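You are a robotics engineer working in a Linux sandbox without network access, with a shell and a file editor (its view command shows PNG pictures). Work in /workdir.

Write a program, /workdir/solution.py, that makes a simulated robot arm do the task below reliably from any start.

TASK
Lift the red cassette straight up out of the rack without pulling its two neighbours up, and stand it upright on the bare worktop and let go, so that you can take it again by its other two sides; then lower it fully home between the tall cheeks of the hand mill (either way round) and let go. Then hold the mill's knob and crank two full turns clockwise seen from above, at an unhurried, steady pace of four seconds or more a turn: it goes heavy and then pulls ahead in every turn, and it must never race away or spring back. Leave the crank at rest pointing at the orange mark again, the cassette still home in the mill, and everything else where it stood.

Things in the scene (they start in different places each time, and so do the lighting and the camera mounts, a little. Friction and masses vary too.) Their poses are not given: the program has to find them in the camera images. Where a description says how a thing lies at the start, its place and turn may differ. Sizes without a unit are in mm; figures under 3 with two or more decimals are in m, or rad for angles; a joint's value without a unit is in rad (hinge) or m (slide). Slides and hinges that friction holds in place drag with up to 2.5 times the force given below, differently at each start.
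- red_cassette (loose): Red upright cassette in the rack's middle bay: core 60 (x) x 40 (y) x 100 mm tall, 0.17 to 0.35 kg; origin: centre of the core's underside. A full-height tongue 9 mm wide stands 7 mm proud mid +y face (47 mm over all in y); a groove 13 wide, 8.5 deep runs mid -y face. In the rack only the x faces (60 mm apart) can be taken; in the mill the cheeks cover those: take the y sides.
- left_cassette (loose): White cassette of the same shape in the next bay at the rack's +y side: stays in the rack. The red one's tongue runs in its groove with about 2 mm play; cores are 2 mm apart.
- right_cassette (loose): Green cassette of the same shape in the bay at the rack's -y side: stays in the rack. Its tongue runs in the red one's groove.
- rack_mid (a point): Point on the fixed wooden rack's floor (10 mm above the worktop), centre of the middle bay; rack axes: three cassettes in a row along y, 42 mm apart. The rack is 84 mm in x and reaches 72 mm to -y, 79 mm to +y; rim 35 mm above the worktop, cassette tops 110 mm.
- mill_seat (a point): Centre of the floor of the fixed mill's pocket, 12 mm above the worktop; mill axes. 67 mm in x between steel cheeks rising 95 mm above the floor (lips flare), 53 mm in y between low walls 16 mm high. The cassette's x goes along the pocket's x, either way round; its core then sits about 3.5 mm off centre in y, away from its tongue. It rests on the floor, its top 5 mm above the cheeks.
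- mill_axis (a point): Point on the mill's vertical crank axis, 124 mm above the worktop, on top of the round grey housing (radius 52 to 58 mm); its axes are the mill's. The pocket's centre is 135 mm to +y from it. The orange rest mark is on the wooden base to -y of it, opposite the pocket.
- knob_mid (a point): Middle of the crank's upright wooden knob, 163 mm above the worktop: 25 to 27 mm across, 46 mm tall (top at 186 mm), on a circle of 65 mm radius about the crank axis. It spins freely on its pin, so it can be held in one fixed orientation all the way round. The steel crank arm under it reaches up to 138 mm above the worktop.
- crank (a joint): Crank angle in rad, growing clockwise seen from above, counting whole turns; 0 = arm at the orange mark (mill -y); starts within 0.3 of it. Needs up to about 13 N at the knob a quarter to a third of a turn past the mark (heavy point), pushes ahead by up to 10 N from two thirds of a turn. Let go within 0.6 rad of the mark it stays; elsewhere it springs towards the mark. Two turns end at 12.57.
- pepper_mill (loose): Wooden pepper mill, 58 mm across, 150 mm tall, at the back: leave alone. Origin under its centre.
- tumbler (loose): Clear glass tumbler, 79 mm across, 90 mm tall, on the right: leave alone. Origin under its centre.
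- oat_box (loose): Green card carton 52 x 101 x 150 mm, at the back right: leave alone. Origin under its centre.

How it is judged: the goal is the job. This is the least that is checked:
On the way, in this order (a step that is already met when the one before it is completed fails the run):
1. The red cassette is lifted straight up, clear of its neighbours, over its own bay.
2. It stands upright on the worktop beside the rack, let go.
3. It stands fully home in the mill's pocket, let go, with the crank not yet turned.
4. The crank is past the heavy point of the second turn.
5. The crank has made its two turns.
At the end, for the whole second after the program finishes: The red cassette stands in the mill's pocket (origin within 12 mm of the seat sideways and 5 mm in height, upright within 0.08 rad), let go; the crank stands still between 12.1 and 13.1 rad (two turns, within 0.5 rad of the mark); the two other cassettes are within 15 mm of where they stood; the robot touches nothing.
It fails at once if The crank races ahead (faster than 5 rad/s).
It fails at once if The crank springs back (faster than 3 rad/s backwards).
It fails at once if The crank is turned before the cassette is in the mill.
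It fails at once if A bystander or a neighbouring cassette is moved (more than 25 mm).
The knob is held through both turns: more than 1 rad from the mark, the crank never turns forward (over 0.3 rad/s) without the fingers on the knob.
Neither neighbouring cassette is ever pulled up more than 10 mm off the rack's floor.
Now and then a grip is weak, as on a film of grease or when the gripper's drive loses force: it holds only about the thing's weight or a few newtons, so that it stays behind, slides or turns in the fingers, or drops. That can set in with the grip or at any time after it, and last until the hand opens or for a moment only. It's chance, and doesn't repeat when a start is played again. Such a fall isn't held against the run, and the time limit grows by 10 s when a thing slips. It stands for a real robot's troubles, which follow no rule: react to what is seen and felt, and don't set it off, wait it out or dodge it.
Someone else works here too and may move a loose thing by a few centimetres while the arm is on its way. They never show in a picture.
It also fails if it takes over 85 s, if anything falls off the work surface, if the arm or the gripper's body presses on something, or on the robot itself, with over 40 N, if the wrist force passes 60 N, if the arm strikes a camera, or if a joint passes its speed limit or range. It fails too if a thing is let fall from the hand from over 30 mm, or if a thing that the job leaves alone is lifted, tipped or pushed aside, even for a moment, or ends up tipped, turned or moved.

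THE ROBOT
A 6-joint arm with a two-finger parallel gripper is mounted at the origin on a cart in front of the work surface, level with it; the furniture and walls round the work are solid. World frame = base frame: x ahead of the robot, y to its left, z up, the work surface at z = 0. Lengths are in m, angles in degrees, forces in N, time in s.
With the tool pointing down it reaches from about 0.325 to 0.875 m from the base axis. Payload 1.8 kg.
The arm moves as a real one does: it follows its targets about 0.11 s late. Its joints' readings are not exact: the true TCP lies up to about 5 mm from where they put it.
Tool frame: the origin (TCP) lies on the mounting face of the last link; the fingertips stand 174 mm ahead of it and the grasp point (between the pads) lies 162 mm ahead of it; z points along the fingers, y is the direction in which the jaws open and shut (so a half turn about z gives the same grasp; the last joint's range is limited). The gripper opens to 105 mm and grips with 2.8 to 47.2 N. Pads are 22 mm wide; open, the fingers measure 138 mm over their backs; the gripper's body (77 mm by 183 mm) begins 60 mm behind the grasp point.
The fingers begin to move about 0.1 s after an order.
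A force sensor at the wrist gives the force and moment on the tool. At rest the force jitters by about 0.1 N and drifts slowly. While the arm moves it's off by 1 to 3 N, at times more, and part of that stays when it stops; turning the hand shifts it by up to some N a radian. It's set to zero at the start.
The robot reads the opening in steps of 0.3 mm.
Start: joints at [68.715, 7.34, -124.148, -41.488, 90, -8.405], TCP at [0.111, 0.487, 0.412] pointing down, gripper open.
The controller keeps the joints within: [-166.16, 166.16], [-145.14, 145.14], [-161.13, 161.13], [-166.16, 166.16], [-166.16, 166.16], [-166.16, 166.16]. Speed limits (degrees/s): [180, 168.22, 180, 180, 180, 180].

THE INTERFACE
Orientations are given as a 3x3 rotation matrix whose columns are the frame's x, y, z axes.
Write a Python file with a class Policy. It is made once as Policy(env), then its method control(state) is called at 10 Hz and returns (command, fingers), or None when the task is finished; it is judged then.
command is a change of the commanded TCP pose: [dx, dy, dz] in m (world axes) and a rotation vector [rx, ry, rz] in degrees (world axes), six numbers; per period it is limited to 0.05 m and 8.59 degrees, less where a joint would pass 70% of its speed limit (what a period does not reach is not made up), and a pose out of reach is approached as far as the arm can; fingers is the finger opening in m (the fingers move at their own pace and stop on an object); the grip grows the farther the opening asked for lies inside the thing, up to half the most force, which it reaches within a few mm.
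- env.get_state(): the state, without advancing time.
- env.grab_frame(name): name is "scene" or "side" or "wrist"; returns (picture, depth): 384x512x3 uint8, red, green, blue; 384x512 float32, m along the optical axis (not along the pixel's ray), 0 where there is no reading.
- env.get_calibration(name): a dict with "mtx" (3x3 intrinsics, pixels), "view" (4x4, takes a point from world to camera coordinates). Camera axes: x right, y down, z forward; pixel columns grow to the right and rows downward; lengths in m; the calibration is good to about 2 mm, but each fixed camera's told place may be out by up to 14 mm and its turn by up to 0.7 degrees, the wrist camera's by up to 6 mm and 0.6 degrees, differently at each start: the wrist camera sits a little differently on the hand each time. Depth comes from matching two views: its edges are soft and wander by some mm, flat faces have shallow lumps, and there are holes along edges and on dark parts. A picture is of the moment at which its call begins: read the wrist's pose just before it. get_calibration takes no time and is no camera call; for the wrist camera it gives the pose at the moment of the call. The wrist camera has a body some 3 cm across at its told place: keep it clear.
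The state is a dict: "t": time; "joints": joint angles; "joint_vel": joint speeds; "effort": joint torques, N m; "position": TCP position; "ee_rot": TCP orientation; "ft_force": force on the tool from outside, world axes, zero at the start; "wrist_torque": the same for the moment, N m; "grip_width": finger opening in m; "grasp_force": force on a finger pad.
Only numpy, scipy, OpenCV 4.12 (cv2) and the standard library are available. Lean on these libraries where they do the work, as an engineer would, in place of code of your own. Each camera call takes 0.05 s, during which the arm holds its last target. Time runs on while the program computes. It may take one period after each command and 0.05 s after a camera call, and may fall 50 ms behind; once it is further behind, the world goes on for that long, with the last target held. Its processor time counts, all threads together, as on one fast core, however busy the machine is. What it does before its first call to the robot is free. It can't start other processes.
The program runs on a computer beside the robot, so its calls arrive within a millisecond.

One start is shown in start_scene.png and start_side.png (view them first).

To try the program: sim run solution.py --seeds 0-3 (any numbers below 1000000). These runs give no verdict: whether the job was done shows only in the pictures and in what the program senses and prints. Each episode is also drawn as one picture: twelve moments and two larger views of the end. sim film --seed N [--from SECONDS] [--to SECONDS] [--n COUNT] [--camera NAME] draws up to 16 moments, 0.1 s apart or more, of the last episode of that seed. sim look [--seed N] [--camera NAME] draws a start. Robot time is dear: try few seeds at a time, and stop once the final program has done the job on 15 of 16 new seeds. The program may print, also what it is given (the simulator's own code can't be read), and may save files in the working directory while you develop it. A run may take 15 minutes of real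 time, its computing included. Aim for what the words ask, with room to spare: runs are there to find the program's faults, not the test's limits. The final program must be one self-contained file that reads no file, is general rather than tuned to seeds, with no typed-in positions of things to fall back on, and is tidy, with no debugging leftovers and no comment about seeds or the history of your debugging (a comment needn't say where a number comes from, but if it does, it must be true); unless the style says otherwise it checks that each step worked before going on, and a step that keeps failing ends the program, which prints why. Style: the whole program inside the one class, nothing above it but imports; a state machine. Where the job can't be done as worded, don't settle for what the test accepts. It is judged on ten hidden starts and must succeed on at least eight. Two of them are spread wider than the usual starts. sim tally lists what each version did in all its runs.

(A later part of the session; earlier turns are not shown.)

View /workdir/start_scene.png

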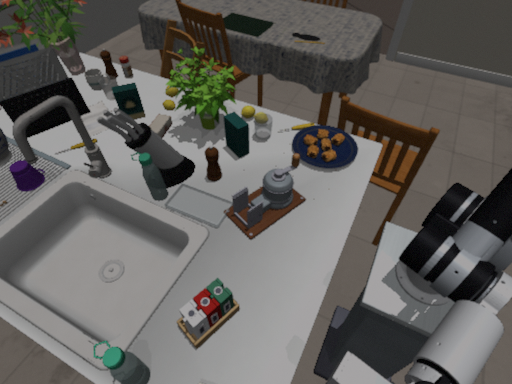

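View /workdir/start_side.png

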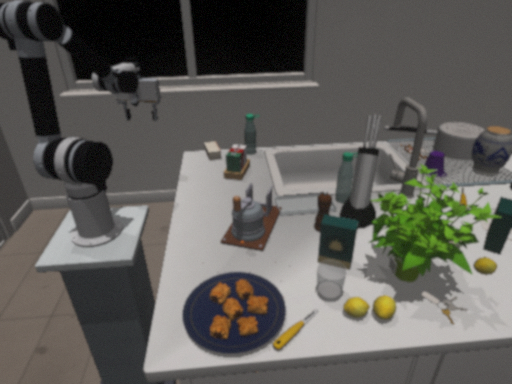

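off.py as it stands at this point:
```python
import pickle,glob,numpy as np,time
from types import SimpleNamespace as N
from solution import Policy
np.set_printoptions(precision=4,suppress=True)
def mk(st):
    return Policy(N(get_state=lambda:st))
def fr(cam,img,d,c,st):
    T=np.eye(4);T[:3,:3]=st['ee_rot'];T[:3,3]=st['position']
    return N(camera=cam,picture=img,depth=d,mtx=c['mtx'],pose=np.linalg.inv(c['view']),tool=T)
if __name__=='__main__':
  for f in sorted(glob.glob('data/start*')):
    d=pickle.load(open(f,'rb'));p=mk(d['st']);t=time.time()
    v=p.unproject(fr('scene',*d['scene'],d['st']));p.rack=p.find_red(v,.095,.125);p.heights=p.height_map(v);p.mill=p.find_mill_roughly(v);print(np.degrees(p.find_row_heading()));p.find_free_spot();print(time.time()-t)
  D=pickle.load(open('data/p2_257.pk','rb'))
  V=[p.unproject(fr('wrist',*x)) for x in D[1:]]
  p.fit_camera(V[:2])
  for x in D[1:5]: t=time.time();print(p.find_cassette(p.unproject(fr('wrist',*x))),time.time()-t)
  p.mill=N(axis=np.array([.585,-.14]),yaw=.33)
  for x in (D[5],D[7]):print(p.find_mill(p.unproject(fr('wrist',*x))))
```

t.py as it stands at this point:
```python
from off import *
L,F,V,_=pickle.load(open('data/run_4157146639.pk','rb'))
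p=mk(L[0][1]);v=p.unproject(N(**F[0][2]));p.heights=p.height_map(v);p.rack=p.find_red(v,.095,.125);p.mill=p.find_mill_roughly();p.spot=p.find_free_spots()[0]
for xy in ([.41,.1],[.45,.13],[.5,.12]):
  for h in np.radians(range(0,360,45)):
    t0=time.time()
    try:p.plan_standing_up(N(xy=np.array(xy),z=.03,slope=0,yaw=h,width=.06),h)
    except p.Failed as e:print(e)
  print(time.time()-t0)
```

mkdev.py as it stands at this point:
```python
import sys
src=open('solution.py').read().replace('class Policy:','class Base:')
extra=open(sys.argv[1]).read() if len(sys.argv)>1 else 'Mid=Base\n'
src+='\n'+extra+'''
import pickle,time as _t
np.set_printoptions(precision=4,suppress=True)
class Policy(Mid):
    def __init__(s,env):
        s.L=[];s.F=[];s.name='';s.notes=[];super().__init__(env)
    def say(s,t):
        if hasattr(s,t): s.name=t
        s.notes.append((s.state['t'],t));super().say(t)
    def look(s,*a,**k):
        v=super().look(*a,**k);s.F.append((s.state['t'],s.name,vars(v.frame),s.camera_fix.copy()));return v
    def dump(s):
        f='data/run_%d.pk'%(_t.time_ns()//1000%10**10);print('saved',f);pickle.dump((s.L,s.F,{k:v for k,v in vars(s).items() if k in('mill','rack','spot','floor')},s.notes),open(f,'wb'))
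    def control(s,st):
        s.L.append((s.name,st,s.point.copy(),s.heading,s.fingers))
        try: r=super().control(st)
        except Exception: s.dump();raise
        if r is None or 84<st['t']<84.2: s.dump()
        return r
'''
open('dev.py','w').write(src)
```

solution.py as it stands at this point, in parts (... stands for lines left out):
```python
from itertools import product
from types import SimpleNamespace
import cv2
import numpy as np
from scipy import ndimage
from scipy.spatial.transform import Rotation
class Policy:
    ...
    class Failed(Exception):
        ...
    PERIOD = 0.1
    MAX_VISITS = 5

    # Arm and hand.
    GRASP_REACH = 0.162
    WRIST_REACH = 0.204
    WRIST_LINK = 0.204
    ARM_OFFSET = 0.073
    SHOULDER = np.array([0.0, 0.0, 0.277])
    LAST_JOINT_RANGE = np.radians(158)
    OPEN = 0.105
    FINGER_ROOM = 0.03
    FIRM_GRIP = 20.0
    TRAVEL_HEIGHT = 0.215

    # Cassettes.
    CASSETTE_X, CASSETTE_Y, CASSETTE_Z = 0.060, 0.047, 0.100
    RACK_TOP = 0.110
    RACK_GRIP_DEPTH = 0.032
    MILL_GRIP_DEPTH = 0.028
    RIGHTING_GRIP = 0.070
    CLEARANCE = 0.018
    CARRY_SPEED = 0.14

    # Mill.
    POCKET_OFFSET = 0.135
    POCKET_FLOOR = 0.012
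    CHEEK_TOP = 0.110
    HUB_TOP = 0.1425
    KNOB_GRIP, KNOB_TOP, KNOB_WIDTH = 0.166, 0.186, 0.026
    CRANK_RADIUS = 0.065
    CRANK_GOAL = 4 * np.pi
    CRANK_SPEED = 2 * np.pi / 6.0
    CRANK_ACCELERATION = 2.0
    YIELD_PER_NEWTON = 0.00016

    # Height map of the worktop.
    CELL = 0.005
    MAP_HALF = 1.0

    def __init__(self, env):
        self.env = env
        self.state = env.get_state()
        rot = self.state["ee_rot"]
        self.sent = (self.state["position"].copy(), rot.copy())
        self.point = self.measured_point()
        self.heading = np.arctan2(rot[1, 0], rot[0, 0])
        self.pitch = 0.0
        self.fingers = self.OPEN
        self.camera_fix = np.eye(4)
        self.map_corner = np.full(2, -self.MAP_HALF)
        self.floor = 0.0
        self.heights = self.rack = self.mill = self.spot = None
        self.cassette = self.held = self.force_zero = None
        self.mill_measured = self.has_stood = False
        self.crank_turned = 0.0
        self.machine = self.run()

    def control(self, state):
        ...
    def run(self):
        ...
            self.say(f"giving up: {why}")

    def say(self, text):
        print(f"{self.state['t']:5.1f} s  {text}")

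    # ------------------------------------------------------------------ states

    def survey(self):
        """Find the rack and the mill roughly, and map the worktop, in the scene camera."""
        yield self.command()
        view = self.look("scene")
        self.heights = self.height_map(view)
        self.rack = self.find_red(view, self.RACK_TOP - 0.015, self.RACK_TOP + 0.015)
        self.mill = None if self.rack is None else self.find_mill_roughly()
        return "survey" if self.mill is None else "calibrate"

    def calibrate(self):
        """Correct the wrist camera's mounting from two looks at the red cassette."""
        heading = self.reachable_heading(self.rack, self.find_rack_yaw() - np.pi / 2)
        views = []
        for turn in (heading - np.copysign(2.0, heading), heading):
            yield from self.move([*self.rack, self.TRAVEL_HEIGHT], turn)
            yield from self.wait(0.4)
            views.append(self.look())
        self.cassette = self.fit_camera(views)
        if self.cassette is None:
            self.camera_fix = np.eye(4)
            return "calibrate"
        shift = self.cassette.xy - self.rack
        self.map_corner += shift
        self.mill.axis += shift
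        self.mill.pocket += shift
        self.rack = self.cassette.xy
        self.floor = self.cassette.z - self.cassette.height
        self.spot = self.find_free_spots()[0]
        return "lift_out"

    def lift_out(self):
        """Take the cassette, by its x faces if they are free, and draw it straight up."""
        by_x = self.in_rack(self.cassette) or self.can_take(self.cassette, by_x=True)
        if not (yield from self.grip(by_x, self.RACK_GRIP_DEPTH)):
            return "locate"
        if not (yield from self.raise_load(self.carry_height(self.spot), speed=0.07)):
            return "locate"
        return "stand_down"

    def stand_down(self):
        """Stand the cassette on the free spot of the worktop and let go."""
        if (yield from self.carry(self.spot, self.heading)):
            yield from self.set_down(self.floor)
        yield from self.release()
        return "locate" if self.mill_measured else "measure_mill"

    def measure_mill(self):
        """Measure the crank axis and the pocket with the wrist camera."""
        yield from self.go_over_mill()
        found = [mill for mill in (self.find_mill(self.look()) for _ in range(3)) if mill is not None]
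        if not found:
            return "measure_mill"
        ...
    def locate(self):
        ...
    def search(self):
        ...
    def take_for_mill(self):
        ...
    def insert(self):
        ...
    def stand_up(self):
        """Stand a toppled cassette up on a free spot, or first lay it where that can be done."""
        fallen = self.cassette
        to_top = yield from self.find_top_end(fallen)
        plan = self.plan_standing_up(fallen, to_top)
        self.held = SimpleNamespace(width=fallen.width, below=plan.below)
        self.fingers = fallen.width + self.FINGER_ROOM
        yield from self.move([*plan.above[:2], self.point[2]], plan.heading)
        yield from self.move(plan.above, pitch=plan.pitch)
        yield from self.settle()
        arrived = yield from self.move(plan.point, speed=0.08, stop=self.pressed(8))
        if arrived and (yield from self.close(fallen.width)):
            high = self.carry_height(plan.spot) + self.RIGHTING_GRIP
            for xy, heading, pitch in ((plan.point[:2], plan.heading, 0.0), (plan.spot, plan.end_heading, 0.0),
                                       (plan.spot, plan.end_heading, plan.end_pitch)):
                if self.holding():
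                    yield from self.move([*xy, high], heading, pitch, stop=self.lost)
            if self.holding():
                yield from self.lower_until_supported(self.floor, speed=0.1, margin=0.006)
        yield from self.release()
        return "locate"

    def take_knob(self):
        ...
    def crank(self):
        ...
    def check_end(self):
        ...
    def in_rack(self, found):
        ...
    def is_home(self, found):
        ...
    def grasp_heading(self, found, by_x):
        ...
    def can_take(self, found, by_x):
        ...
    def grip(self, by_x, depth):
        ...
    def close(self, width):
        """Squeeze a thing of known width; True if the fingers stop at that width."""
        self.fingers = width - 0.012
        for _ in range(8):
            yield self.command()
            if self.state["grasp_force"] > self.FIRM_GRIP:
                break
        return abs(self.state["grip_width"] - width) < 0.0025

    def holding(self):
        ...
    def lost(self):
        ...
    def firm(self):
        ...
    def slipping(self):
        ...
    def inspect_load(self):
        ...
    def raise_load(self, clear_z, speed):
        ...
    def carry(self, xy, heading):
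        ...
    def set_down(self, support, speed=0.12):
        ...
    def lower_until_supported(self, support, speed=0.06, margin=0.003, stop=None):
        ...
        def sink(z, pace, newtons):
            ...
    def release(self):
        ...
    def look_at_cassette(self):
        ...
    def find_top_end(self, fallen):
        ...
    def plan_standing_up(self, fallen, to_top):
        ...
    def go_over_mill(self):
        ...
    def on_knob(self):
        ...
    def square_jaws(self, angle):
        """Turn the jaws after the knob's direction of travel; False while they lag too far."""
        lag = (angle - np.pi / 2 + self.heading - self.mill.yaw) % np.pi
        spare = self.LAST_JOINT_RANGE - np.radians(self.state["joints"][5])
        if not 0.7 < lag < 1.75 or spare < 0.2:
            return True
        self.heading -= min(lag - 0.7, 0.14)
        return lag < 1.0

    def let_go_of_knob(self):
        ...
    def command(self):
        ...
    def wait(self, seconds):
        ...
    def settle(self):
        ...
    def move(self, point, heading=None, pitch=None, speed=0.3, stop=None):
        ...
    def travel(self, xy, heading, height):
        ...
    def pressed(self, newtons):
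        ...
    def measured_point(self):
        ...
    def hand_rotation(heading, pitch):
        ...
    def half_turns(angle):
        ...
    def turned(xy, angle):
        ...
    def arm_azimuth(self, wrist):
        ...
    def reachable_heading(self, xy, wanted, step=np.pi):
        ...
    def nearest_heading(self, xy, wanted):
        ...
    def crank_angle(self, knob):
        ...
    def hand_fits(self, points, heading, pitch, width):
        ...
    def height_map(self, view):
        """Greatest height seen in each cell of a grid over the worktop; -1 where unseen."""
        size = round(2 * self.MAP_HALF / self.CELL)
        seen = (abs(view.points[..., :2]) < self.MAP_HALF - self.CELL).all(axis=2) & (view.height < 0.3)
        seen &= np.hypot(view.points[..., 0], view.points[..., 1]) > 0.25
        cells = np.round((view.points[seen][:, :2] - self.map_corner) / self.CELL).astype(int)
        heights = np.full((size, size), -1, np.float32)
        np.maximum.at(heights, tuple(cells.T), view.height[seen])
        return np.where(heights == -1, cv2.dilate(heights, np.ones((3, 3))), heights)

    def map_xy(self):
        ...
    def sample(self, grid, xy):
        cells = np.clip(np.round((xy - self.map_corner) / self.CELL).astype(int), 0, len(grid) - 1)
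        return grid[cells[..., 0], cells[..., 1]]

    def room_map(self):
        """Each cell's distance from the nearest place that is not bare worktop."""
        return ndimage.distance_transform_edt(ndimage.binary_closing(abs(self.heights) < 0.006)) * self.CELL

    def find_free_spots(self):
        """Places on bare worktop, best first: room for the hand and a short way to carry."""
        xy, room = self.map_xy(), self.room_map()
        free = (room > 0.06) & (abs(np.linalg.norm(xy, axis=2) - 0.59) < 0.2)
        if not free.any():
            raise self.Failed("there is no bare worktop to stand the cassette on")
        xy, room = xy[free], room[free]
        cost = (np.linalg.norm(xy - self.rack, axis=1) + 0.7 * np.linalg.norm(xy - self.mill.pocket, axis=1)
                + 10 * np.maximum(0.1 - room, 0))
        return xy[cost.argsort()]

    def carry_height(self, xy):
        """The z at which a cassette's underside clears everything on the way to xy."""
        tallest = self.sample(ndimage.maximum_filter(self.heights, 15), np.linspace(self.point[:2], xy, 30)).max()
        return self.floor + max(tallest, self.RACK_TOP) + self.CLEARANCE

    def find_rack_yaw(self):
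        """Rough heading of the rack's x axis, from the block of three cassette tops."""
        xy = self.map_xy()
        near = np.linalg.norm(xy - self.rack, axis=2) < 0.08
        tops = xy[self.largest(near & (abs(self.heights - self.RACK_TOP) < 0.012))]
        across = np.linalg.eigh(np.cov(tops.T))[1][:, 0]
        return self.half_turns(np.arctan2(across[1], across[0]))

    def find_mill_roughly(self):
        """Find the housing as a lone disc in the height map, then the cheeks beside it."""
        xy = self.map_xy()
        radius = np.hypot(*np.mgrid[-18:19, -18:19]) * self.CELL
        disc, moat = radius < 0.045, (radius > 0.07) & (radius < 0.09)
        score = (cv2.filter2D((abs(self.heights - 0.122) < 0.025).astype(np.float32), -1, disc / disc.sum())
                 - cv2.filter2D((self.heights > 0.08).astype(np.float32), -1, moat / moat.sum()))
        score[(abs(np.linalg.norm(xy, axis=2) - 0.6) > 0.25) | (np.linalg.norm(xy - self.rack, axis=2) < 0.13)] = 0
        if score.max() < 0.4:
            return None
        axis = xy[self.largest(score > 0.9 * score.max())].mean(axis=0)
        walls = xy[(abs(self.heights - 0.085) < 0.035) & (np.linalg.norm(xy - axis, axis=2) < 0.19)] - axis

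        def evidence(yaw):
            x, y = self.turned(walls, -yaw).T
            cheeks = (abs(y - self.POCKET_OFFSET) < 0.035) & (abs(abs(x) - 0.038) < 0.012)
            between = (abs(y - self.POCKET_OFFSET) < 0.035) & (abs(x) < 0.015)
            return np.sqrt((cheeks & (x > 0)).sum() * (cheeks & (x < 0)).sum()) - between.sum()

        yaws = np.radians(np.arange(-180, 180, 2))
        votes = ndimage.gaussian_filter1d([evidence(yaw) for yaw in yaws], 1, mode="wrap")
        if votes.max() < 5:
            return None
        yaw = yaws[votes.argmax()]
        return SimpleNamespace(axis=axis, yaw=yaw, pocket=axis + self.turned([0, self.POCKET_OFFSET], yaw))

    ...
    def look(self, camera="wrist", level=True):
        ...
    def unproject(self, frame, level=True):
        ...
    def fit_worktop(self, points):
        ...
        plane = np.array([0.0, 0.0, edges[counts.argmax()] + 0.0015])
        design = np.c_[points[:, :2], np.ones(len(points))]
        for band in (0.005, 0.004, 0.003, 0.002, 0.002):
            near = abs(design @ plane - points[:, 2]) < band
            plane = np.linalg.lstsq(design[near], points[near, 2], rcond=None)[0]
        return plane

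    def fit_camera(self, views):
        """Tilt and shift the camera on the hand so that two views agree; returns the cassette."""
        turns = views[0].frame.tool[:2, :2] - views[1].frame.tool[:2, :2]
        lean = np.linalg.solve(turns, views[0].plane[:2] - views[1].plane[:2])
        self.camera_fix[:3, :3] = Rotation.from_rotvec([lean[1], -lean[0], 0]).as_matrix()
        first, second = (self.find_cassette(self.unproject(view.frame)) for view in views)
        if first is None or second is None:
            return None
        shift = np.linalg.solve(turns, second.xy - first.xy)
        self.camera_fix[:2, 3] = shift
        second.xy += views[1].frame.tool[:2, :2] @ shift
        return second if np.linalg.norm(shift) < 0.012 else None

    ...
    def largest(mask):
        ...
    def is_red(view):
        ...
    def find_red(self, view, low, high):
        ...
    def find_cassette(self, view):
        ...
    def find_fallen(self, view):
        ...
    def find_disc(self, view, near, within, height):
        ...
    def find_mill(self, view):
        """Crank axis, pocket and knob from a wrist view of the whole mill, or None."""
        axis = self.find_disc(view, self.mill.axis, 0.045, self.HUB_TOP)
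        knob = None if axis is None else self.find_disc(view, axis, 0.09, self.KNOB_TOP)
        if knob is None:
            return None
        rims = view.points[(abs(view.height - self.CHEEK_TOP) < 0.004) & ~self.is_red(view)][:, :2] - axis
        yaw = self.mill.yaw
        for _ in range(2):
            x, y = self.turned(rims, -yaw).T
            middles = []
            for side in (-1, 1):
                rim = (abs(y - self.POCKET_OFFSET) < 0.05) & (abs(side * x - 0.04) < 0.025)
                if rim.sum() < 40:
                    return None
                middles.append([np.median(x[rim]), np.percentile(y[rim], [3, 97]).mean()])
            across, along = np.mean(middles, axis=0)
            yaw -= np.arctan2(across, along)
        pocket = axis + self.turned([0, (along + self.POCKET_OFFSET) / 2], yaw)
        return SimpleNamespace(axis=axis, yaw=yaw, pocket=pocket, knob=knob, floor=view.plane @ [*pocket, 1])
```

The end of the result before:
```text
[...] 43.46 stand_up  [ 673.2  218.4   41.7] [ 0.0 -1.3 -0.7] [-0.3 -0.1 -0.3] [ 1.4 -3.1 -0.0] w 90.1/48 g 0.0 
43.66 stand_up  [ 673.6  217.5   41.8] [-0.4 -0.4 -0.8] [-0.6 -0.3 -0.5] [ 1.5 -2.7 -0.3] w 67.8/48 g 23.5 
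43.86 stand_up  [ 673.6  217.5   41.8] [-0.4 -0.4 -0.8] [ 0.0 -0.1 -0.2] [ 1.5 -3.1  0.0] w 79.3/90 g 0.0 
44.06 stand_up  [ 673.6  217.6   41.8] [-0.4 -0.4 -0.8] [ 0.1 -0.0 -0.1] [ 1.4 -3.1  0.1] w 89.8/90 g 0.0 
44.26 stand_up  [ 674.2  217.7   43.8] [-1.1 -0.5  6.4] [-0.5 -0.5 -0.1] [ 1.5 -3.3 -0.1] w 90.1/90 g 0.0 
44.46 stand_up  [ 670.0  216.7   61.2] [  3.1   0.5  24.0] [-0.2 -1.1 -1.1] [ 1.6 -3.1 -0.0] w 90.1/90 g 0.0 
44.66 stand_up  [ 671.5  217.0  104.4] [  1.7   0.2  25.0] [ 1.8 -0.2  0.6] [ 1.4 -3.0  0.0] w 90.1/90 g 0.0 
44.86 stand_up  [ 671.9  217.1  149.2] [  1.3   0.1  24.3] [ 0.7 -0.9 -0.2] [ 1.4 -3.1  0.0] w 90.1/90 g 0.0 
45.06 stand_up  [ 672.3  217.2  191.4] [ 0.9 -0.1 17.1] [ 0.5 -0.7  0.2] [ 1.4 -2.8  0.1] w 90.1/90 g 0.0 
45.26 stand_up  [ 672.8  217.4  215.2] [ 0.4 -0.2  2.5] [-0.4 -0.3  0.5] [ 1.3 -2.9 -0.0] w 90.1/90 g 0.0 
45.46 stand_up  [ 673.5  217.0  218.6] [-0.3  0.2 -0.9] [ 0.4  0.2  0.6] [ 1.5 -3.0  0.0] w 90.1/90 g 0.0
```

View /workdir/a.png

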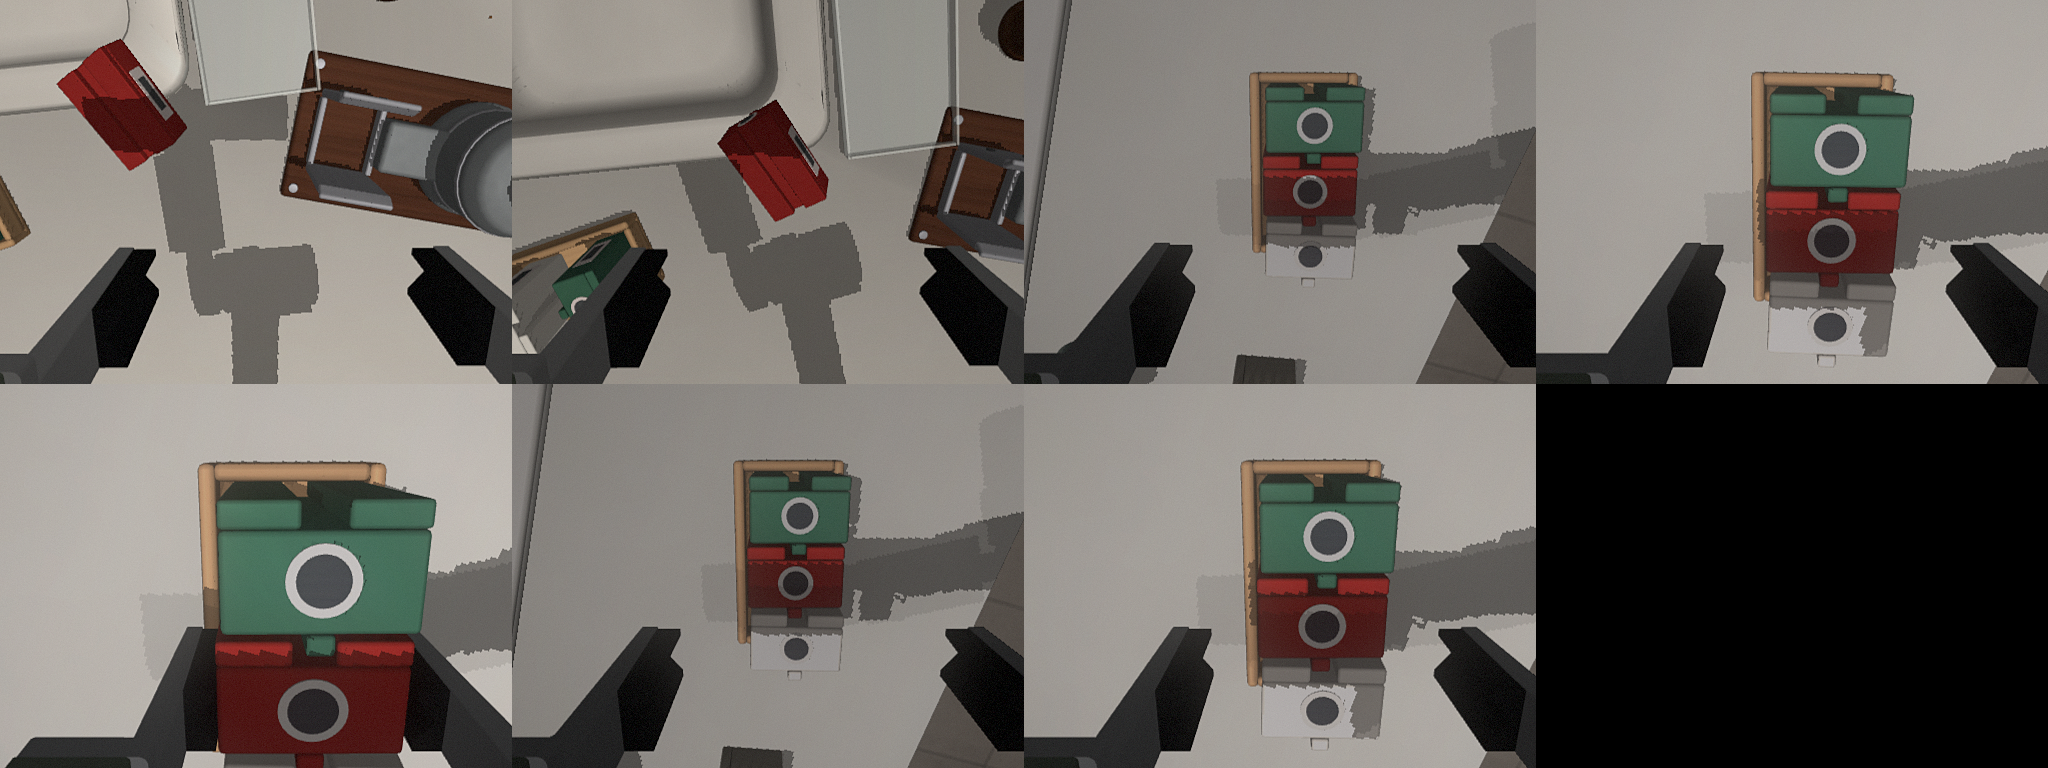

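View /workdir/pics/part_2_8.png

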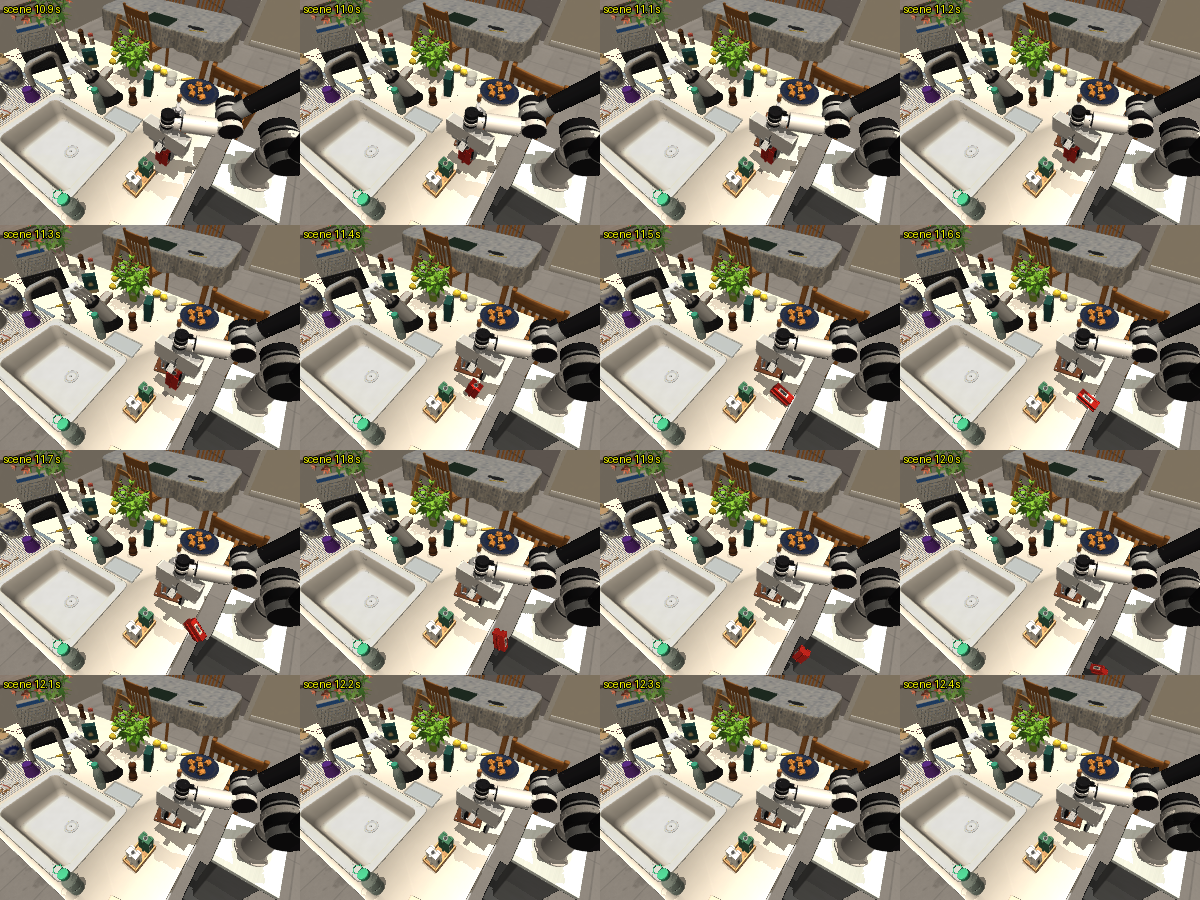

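```bash
cd /workdir; python3 - <<'E'
exec(open('ed.py').read())
rep('''            if self.state["grasp_force"] > self.FIRM_GRIP:
                break
        return abs(self.state["grip_width"] - width) < 0.0025
''','''            fits = abs(self.state["grip_width"] - width) < 0.0025
            if fits and self.state["grasp_force"] > self.FIRM_GRIP:
                break
        return fits
''')
rep("CARRY_SPEED = 0.14","CARRY_SPEED = 0.18")
rep('''        if self.holding():
            yield from self.lower_until_supported(support)
        yield from self.release()''','''        if self.holding() and self.point[2] - self.held.below > support + 0.004:
            yield from self.lower_until_supported(support)
        yield from self.release()''')
rep("    MAP_HALF = 1.0\n","    MAP_HALF = 1.0\n    UNSEEN = -9.0\n")
rep("; -1 where unseen.",".")
rep("np.full((size, size), -1, np.float32)","np.full((size, size), self.UNSEEN, np.float32)")
rep("np.where(heights == -1,","np.where(heights == self.UNSEEN,")
rep("        seen = (abs(view.points[..., :2]) < self.MAP_HALF - self.CELL).all(axis=2) & (view.height < 0.3)\n",
    "        seen = (abs(view.points[..., :2]) < 0.95 * self.MAP_HALF).all(axis=2) & (view.height < 0.3)\n")
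rep('''        self.spot = self.find_free_spots()[0]
''','''        close_up = self.height_map(self.unproject(views[1].frame))
        self.heights[(self.heights == self.UNSEEN) & (abs(close_up) < 0.004)] = 0
        self.spot = self.find_free_spots()[0]
''')
block("    def find_free_spots","    def carry_height",'''    def find_free_spots(self):
        """Places on bare worktop, best first: room for the hand, far from edges, on the way."""
        xy, room = self.map_xy(), self.room_map()
        beyond_edge = ndimage.binary_opening((self.heights > self.UNSEEN) & (self.heights < -0.03))
        to_edge = ndimage.distance_transform_edt(~beyond_edge) * self.CELL
        free = (room > 0.06) & (abs(np.linalg.norm(xy, axis=2) - 0.59) < 0.2)
        if not free.any():
            raise self.Failed("there is no bare worktop to stand the cassette on")
        xy = xy[free]
        cost = (np.linalg.norm(xy - self.rack, axis=1) + 0.7 * np.linalg.norm(xy - self.mill.pocket, axis=1)
                + 10 * np.maximum(0.085 - room[free], 0) + 2 * np.maximum(0.18 - to_edge[free], 0))
        return xy[cost.argsort()]

''')
save()
E
cat > t.py <<'E'
from off import *
import cv2
ims=[];seen=set()
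for fn in sorted(glob.glob('data/run*')):
    L,F,V,_=pickle.load(open(fn,'rb'));key=tuple(V['rack'].round(2))
    if key in seen: continue
    seen.add(key)
    p=mk(L[0][1]);v=p.unproject(N(**F[0][2]));p.heights=p.height_map(v);p.rack=p.find_red(v,.095,.125);p.mill=p.find_mill_roughly()
    sh=V['rack']-p.rack;p.map_corner+=sh;p.mill.pocket+=sh;p.rack=V['rack'];p.camera_fix=F[3][3]
    cu=p.height_map(p.unproject(N(**F[2][2])));p.heights[(p.heights==p.UNSEEN)&(abs(cu)<.004)]=0
    s=p.find_free_spots()[0];print(s,V['spot'],p.rack,p.sample(p.room_map(),s),sh,p.mill.axis+sh-V['mill'].axis,np.degrees(p.mill.yaw-V['mill'].yaw))
    im=cv2.applyColorMap(np.clip((p.heights+.04)/.24*255,0,255).astype(np.uint8),cv2.COLORMAP_TURBO);im[p.heights==p.UNSEEN]=255
    c=((s-p.map_corner)/.005).astype(int);cv2.circle(im,(int(c[1]),int(c[0])),7,(0,0,255),1)
    ims.append(cv2.resize(im[380:230:-1,350:120:-1],None,fx=2,fy=2,interpolation=0))
while len(ims)%4: ims.append(ims[0]*0)
cv2.imwrite('a.png',np.vstack([np.hstack(ims[i:i+4]) for i in range(0,len(ims),4)]))
E
python3 t.py
```

View /workdir/a.png

```text
[0.5571 0.1634] [0.5   0.165] [0.5543 0.3545] 0.0854400374531753 [0.0171 0.0034] [0.0065 0.0062] -3.6647959036472866
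[0.4298 0.0802] [0.405 0.085] [0.4931 0.2607] 0.0848528137423857 [-0.0002  0.0002] [ 0.0109 -0.0021] 0.1607231661809914
[0.5366 0.308 ] [0.5316 0.293 ] [0.5459 0.4722] 0.085 [ 0.0116 -0.012 ] [0.0045 0.0004] -4.599069379407906
[0.428  0.1742] [0.408  0.1742] [0.5414 0.2986] 0.08514693182963201 [ 0.008  -0.0058] [0.0124 0.0003] -1.4252045937720559
[0.4668 0.1761] [0.4418 0.1761] [0.559  0.3188] 0.0848528137423857 [0.0018 0.0011] [0.0154 0.0046] 0.4842329173301862
[0.5324 0.1751] [0.5024 0.1751] [0.5662 0.3567] 0.0854400374531753 [0.0124 0.0001] [0.0092 0.0024] -4.548582323876122
[0.3305 0.361 ] [0.3505 0.196 ] [0.4505 0.3337] 0.08558621384311846 [-0.0045  0.006 ] [0.0096 0.0005] -0.3583753585116825
[0.5189 0.2512] [0.5389 0.2462] [0.4314 0.4256] 0.085 [-0.0011 -0.0038] [0.0108 0.0034] -3.904894889054439
[0.4799 0.2263] [0.5499 0.2363] [0.4032 0.4048] 0.085 [ 0.0149 -0.0037] [0.0055 0.0007] -3.1370713139202597
[0.3952 0.1634] [0.3602 0.1734] [0.4418 0.3317] 0.0848528137423857 [ 0.0102 -0.0066] [ 0.006  -0.0026] -0.4976324017618131
[0.5725 0.2439] [0.5725 0.2289] [0.5517 0.4279] 0.08558621384311846 [ 0.0075 -0.0061] [0.0049 0.0049] -3.641033719667683
```

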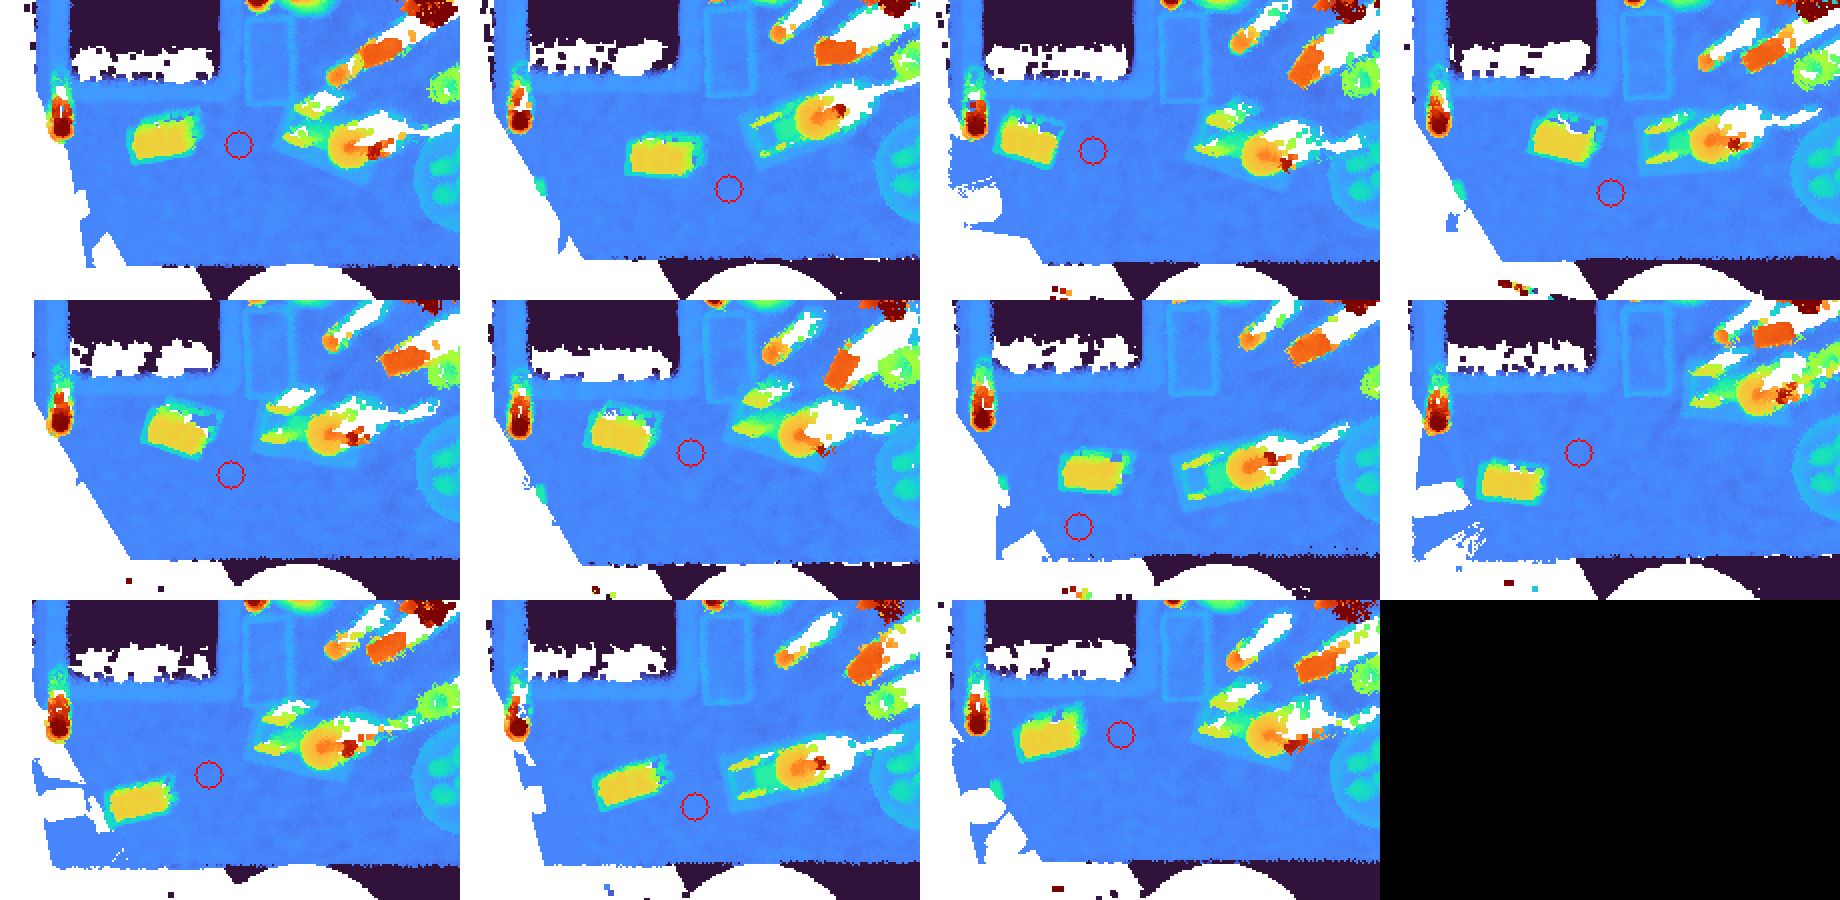

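```bash
cd /workdir; python3 - <<'E'
exec(open('ed.py').read())
block("    def survey(","    def lift_out",'''    def survey(self):
        """Map the worktop and find the mill and the rack roughly, in the scene camera."""
        yield self.command()
        view = self.look("scene")
        self.heights = self.height_map(view)
        self.rack = self.rack_on_map = self.find_red(view, self.RACK_TOP - 0.015, self.RACK_TOP + 0.015)
        self.mill = self.find_mill_roughly()
        if self.mill is None:
            return "survey"
        return "seek_rack" if self.rack is None else "calibrate"

    def seek_rack(self):
        """Swing the hand a step towards the mill and look for the rack with the wrist camera."""
        xy = self.turned(self.point[:2] * 0.55 / np.linalg.norm(self.point[:2]), -0.3)
        yield from self.move([*xy, 0.3], self.arm_azimuth(xy))
        yield from self.settle()
        self.rack = self.find_red(self.look(), self.RACK_TOP - 0.015, self.RACK_TOP + 0.015)
        return "seek_rack" if self.rack is None else "calibrate"

    def calibrate(self):
        """Correct the wrist camera's mounting from two looks at the red cassette."""
        self.camera_fix = np.eye(4)
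        yield from self.move([*self.rack, self.TRAVEL_HEIGHT], self.arm_azimuth(self.rack))
        yield from self.wait(0.4)
        first = self.look()
        found = self.find_cassette(first)
        if found is None:
            xy = self.find_red(first, self.RACK_TOP - 0.015, self.RACK_TOP + 0.015)
            self.rack = self.rack if xy is None else xy
            return "calibrate"
        heading = self.reachable_heading(found.xy, found.yaw - np.pi / 2)
        yield from self.move(self.point, heading if abs(heading - self.heading) > 1.2 else self.heading + 1.5)
        yield from self.wait(0.4)
        second = self.look()
        self.cassette = self.fit_camera(first, second)
        if self.cassette is None:
            return "calibrate"
        self.rack = self.cassette.xy
        self.floor = self.cassette.z - self.cassette.height
        if self.rack_on_map is not None:
            self.map_corner += np.clip(self.rack - self.rack_on_map, -0.02, 0.02)
        close_up = self.height_map(self.unproject(second.frame))
        self.heights[(self.heights == self.UNSEEN) & (abs(close_up) < 0.004)] = 0
        self.spot = self.find_free_spots()[0]
        return "lift_out"

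''')
rep("self.heights = self.rack = self.mill","self.heights = self.rack = self.rack_on_map = self.mill")
block("    def find_rack_yaw","    def find_mill_roughly","")
rep("        score[(abs(np.linalg.norm(xy, axis=2) - 0.6) > 0.25) | (np.linalg.norm(xy - self.rack, axis=2) < 0.13)] = 0\n",
'''        score[abs(np.linalg.norm(xy, axis=2) - 0.6) > 0.25] = 0
        if self.rack is not None:
            score[np.linalg.norm(xy - self.rack, axis=2) < 0.13] = 0
''')
rep("def fit_camera(self, views):","def fit_camera(self, *views):")
rep("self.mill.axis, 0.045, self.HUB_TOP","self.mill.axis, 0.05, self.HUB_TOP")
rep("beyond_edge = ndimage.binary_opening((self.heights > self.UNSEEN) & (self.heights < -0.03))\n        to_edge = ndimage.distance_transform_edt(~beyond_edge)",
    "beyond_edge = cv2.morphologyEx((self.heights < -0.03).astype(np.uint8), cv2.MORPH_OPEN, np.ones((21, 21)))\n        to_edge = ndimage.distance_transform_edt(beyond_edge == 0)")
rep("np.radians(158)","np.radians(162)")
rep('np.radians(self.state["joints"][5])\n        if not 0.7 < lag < 1.75 or spare < 0.2:','(self.arm_azimuth(self.mill.axis) - self.heading)\n        if not 0.7 < lag < 1.75 or spare < 0.28:')
save()
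E
python3 t.py
cat >> x2.py <<'E'
    def find_red(s,v,*a):
        return None if 'blind' in s.PLAN and s.heights is not None and s.rack is None and v.frame.camera=='scene' else super().find_red(v,*a)
E
t(){ sed "s/PLANX/$1/" x2.py > x3.py; python3 mkdev.py x3.py; cp dev.py dev_$2.py; sim run dev_$2.py --seeds $2; }
t "('blind','wall')" 7; t "('carry2',)" 10-12 2>&1
```

```text
[0.5471 0.1684] [0.5   0.165] [0.5543 0.3545] 0.085 [0.0171 0.0034] [0.0065 0.0062] -3.6647959036472866
[0.4298 0.0802] [0.405 0.085] [0.4931 0.2607] 0.0848528137423857 [-0.0002  0.0002] [ 0.0109 -0.0021] 0.1607231661809914
[0.5366 0.308 ] [0.5316 0.293 ] [0.5459 0.4722] 0.085 [ 0.0116 -0.012 ] [0.0045 0.0004] -4.599069379407906
[0.428  0.1742] [0.408  0.1742] [0.5414 0.2986] 0.08514693182963201 [ 0.008  -0.0058] [0.0124 0.0003] -1.4252045937720559
[0.4668 0.1761] [0.4418 0.1761] [0.559  0.3188] 0.0848528137423857 [0.0018 0.0011] [0.0154 0.0046] 0.4842329173301862
[0.5324 0.1751] [0.5024 0.1751] [0.5662 0.3567] 0.0854400374531753 [0.0124 0.0001] [0.0092 0.0024] -4.548582323876122
[0.5855 0.171 ] [0.3505 0.196 ] [0.4505 0.3337] 0.085 [-0.0045  0.006 ] [0.0096 0.0005] -0.3583753585116825
[0.5189 0.2512] [0.5389 0.2462] [0.4314 0.4256] 0.085 [-0.0011 -0.0038] [0.0108 0.0034] -3.904894889054439
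[0.4799 0.2263] [0.5499 0.2363] [0.4032 0.4048] 0.085 [ 0.0149 -0.0037] [0.0055 0.0007] -3.1370713139202597
[0.3952 0.1634] [0.3602 0.1734] [0.4418 0.3317] 0.0848528137423857 [ 0.0102 -0.0066] [ 0.006  -0.0026] -0.4976324017618131
[0.5525 0.2489] [0.5725 0.2289] [0.5517 0.4279] 0.0854400374531753 [ 0.0075 -0.0061] [0.0049 0.0049] -3.641033719667683
seed 7: ran (58.95 s)
  peaks (forces smoothed over 0.04 s; joint_speed as a share of its limit): {'wrist_N': 46.79, 'joint_speed': 0.55}
  printed:
      0.0 s  survey
      0.1 s  seek_rack
      1.4 s  calibrate
      5.3 s  lift_out
     10.4 s  stand_down
     15.9 s  measure_mill
     17.6 s  locate
     19.3 s  take_for_mill
       inject wall 19.3
     23.9 s  insert
     29.0 s  caught 16 mm above the seat
     31.1 s  caught 15 mm above the seat
     33.0 s  caught 14 mm above the seat
     35.0 s  caught 14 mm above the seat
     38.4 s  locate
     38.8 s  take_knob
     42.2 s  crank
     56.3 s  check_end
     57.6 s  the crank rests at 12.56 rad
     57.6 s  done
    saved data/run_5597145388.pk
seed 7 drawn, picture: /workdir/pics/film_21_7.png
1 run
seed 10: stopped at 95.01 s: out of time (95.01 s, 0.21 s of it while the program computed)
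  peaks (forces smoothed over 0.04 s; joint_speed as a share of its limit): {'wrist_N': 35.38, 'joint_speed': 0.46}
  printed:
      0.0 s  survey
      0.1 s  calibrate
      4.8 s  lift_out
      9.9 s  stand_down
     15.4 s  measure_mill
     17.3 s  locate
     19.2 s  take_for_mill
     23.9 s  insert
       inject carry2 25.0
     25.2 s  the cassette slips
     26.8 s  locate
     28.1 s  fallen 0.096 0.063
     28.1 s  stand_up
     29.9 s  end face red 0.45 of 320
     29.9 s  plan [ 72.5209  45.      75.     -45.5051] [0.5525 0.2489]
     37.3 s  locate
     39.2 s  fallen 0.096 0.063
     39.2 s  stand_up
     41.1 s  end face red 0.46 of 319
     41.1 s  plan [ 72.4296  45.      75.     -45.1438] [0.5525 0.2489]
     48.4 s  locate
     50.3 s  fallen 0.096 0.062
     50.3 s  stand_up
     52.3 s  end face red 0.43 of 313
     52.3 s  plan [ 71.8908  45.      75.     -45.4729] [0.5525 0.2489]
     65.8 s  locate
     67.7 s  take_for_mill
     72.0 s  insert
     78.8 s  locate
     79.2 s  take_knob
     82.6 s  crank
    saved data/run_5683047186.pk
    saved data/run_5683167984.pk
seed 11: ran (87.05 s, 0.05 s of it while the program computed)
  peaks (forces smoothed over 0.04 s; joint_speed as a share of its limit): {'wrist_N': 7.08, 'joint_speed': 0.56}
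  printed:
      0.0 s  survey
      0.1 s  calibrate
      4.7 s  lift_out
      9.8 s  stand_down
     15.3 s  measure_mill
     17.2 s  locate
     18.9 s  take_for_mill
     23.9 s  insert
       inject carry2 24.75
     24.9 s  the cassette slips
     26.4 s  locate
     28.1 s  fallen 0.097 0.056
     28.1 s  stand_up
     29.6 s  end face red 1.00 of 331
     29.6 s  plan [102.9328  45.     105.     -45.5552] [0.4985 0.1698]
     39.2 s  locate
     41.1 s  fallen 0.096 0.055
     41.1 s  stand_up
     43.1 s  end face red 0.53 of 322
     43.1 s  plan [101.1803  45.     105.     -45.3721] [0.4985 0.1698]
     50.5 s  locate
     52.4 s  fallen 0.097 0.055
     52.4 s  stand_up
     54.3 s  end face red 0.55 of 329
     54.3 s  plan [ 99.1664  45.     105.     -44.9982] [0.4985 0.1698]
     61.5 s  locate
     63.5 s  fallen 0.096 0.056
     63.5 s  stand_up
     65.4 s  end face red 0.54 of 331
     65.4 s  plan [ 97.3812  45.      90.     -45.0039] [0.4985 0.1698]
     72.7 s  locate
     74.6 s  fallen 0.096 0.056
     74.6 s  stand_up
     76.5 s  end face red 0.54 of 331
     76.5 s  plan [ 96.8036  45.      90.     -45.011 ] [0.4985 0.1698]
     83.8 s  locate
    saved data/run_5686420850.pk
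     85.7 s  fallen 0.096 0.055
     85.7 s  giving up: the step 'stand_up' keeps failing
    saved data/run_5687533861.pk
seed 12: ran (74.85 s)
  peaks (forces smoothed over 0.04 s; joint_speed as a share of its limit): {'wrist_N': 37.0, 'joint_speed': 0.55}
  printed:
      0.0 s  survey
      0.1 s  calibrate
      4.8 s  lift_out
      9.9 s  stand_down
     15.6 s  measure_mill
     17.6 s  locate
     19.4 s  take_for_mill
     23.9 s  insert
       inject carry2 24.7
     24.9 s  the cassette slips
     26.4 s  locate
     28.0 s  fallen 0.096 0.039
     28.0 s  stand_up
     29.8 s  end face red 0.41 of 323
     29.8 s  plan [ 56.003   45.      60.     -44.8258] [0.4578 0.1808]
     43.5 s  locate
     43.9 s  take_for_mill
     48.2 s  insert
     54.6 s  locate
     55.0 s  take_knob
     58.4 s  crank
     72.2 s  check_end
     73.5 s  the crank rests at 12.57 rad
     73.5 s  done
    saved data/run_5677825883.pk
seed 10 drawn, picture: /workdir/pics/film_24_10.png
seed 11 drawn, picture: /workdir/pics/film_24_11.png
seed 12 drawn, picture: /workdir/pics/film_24_12.png
3 run
```

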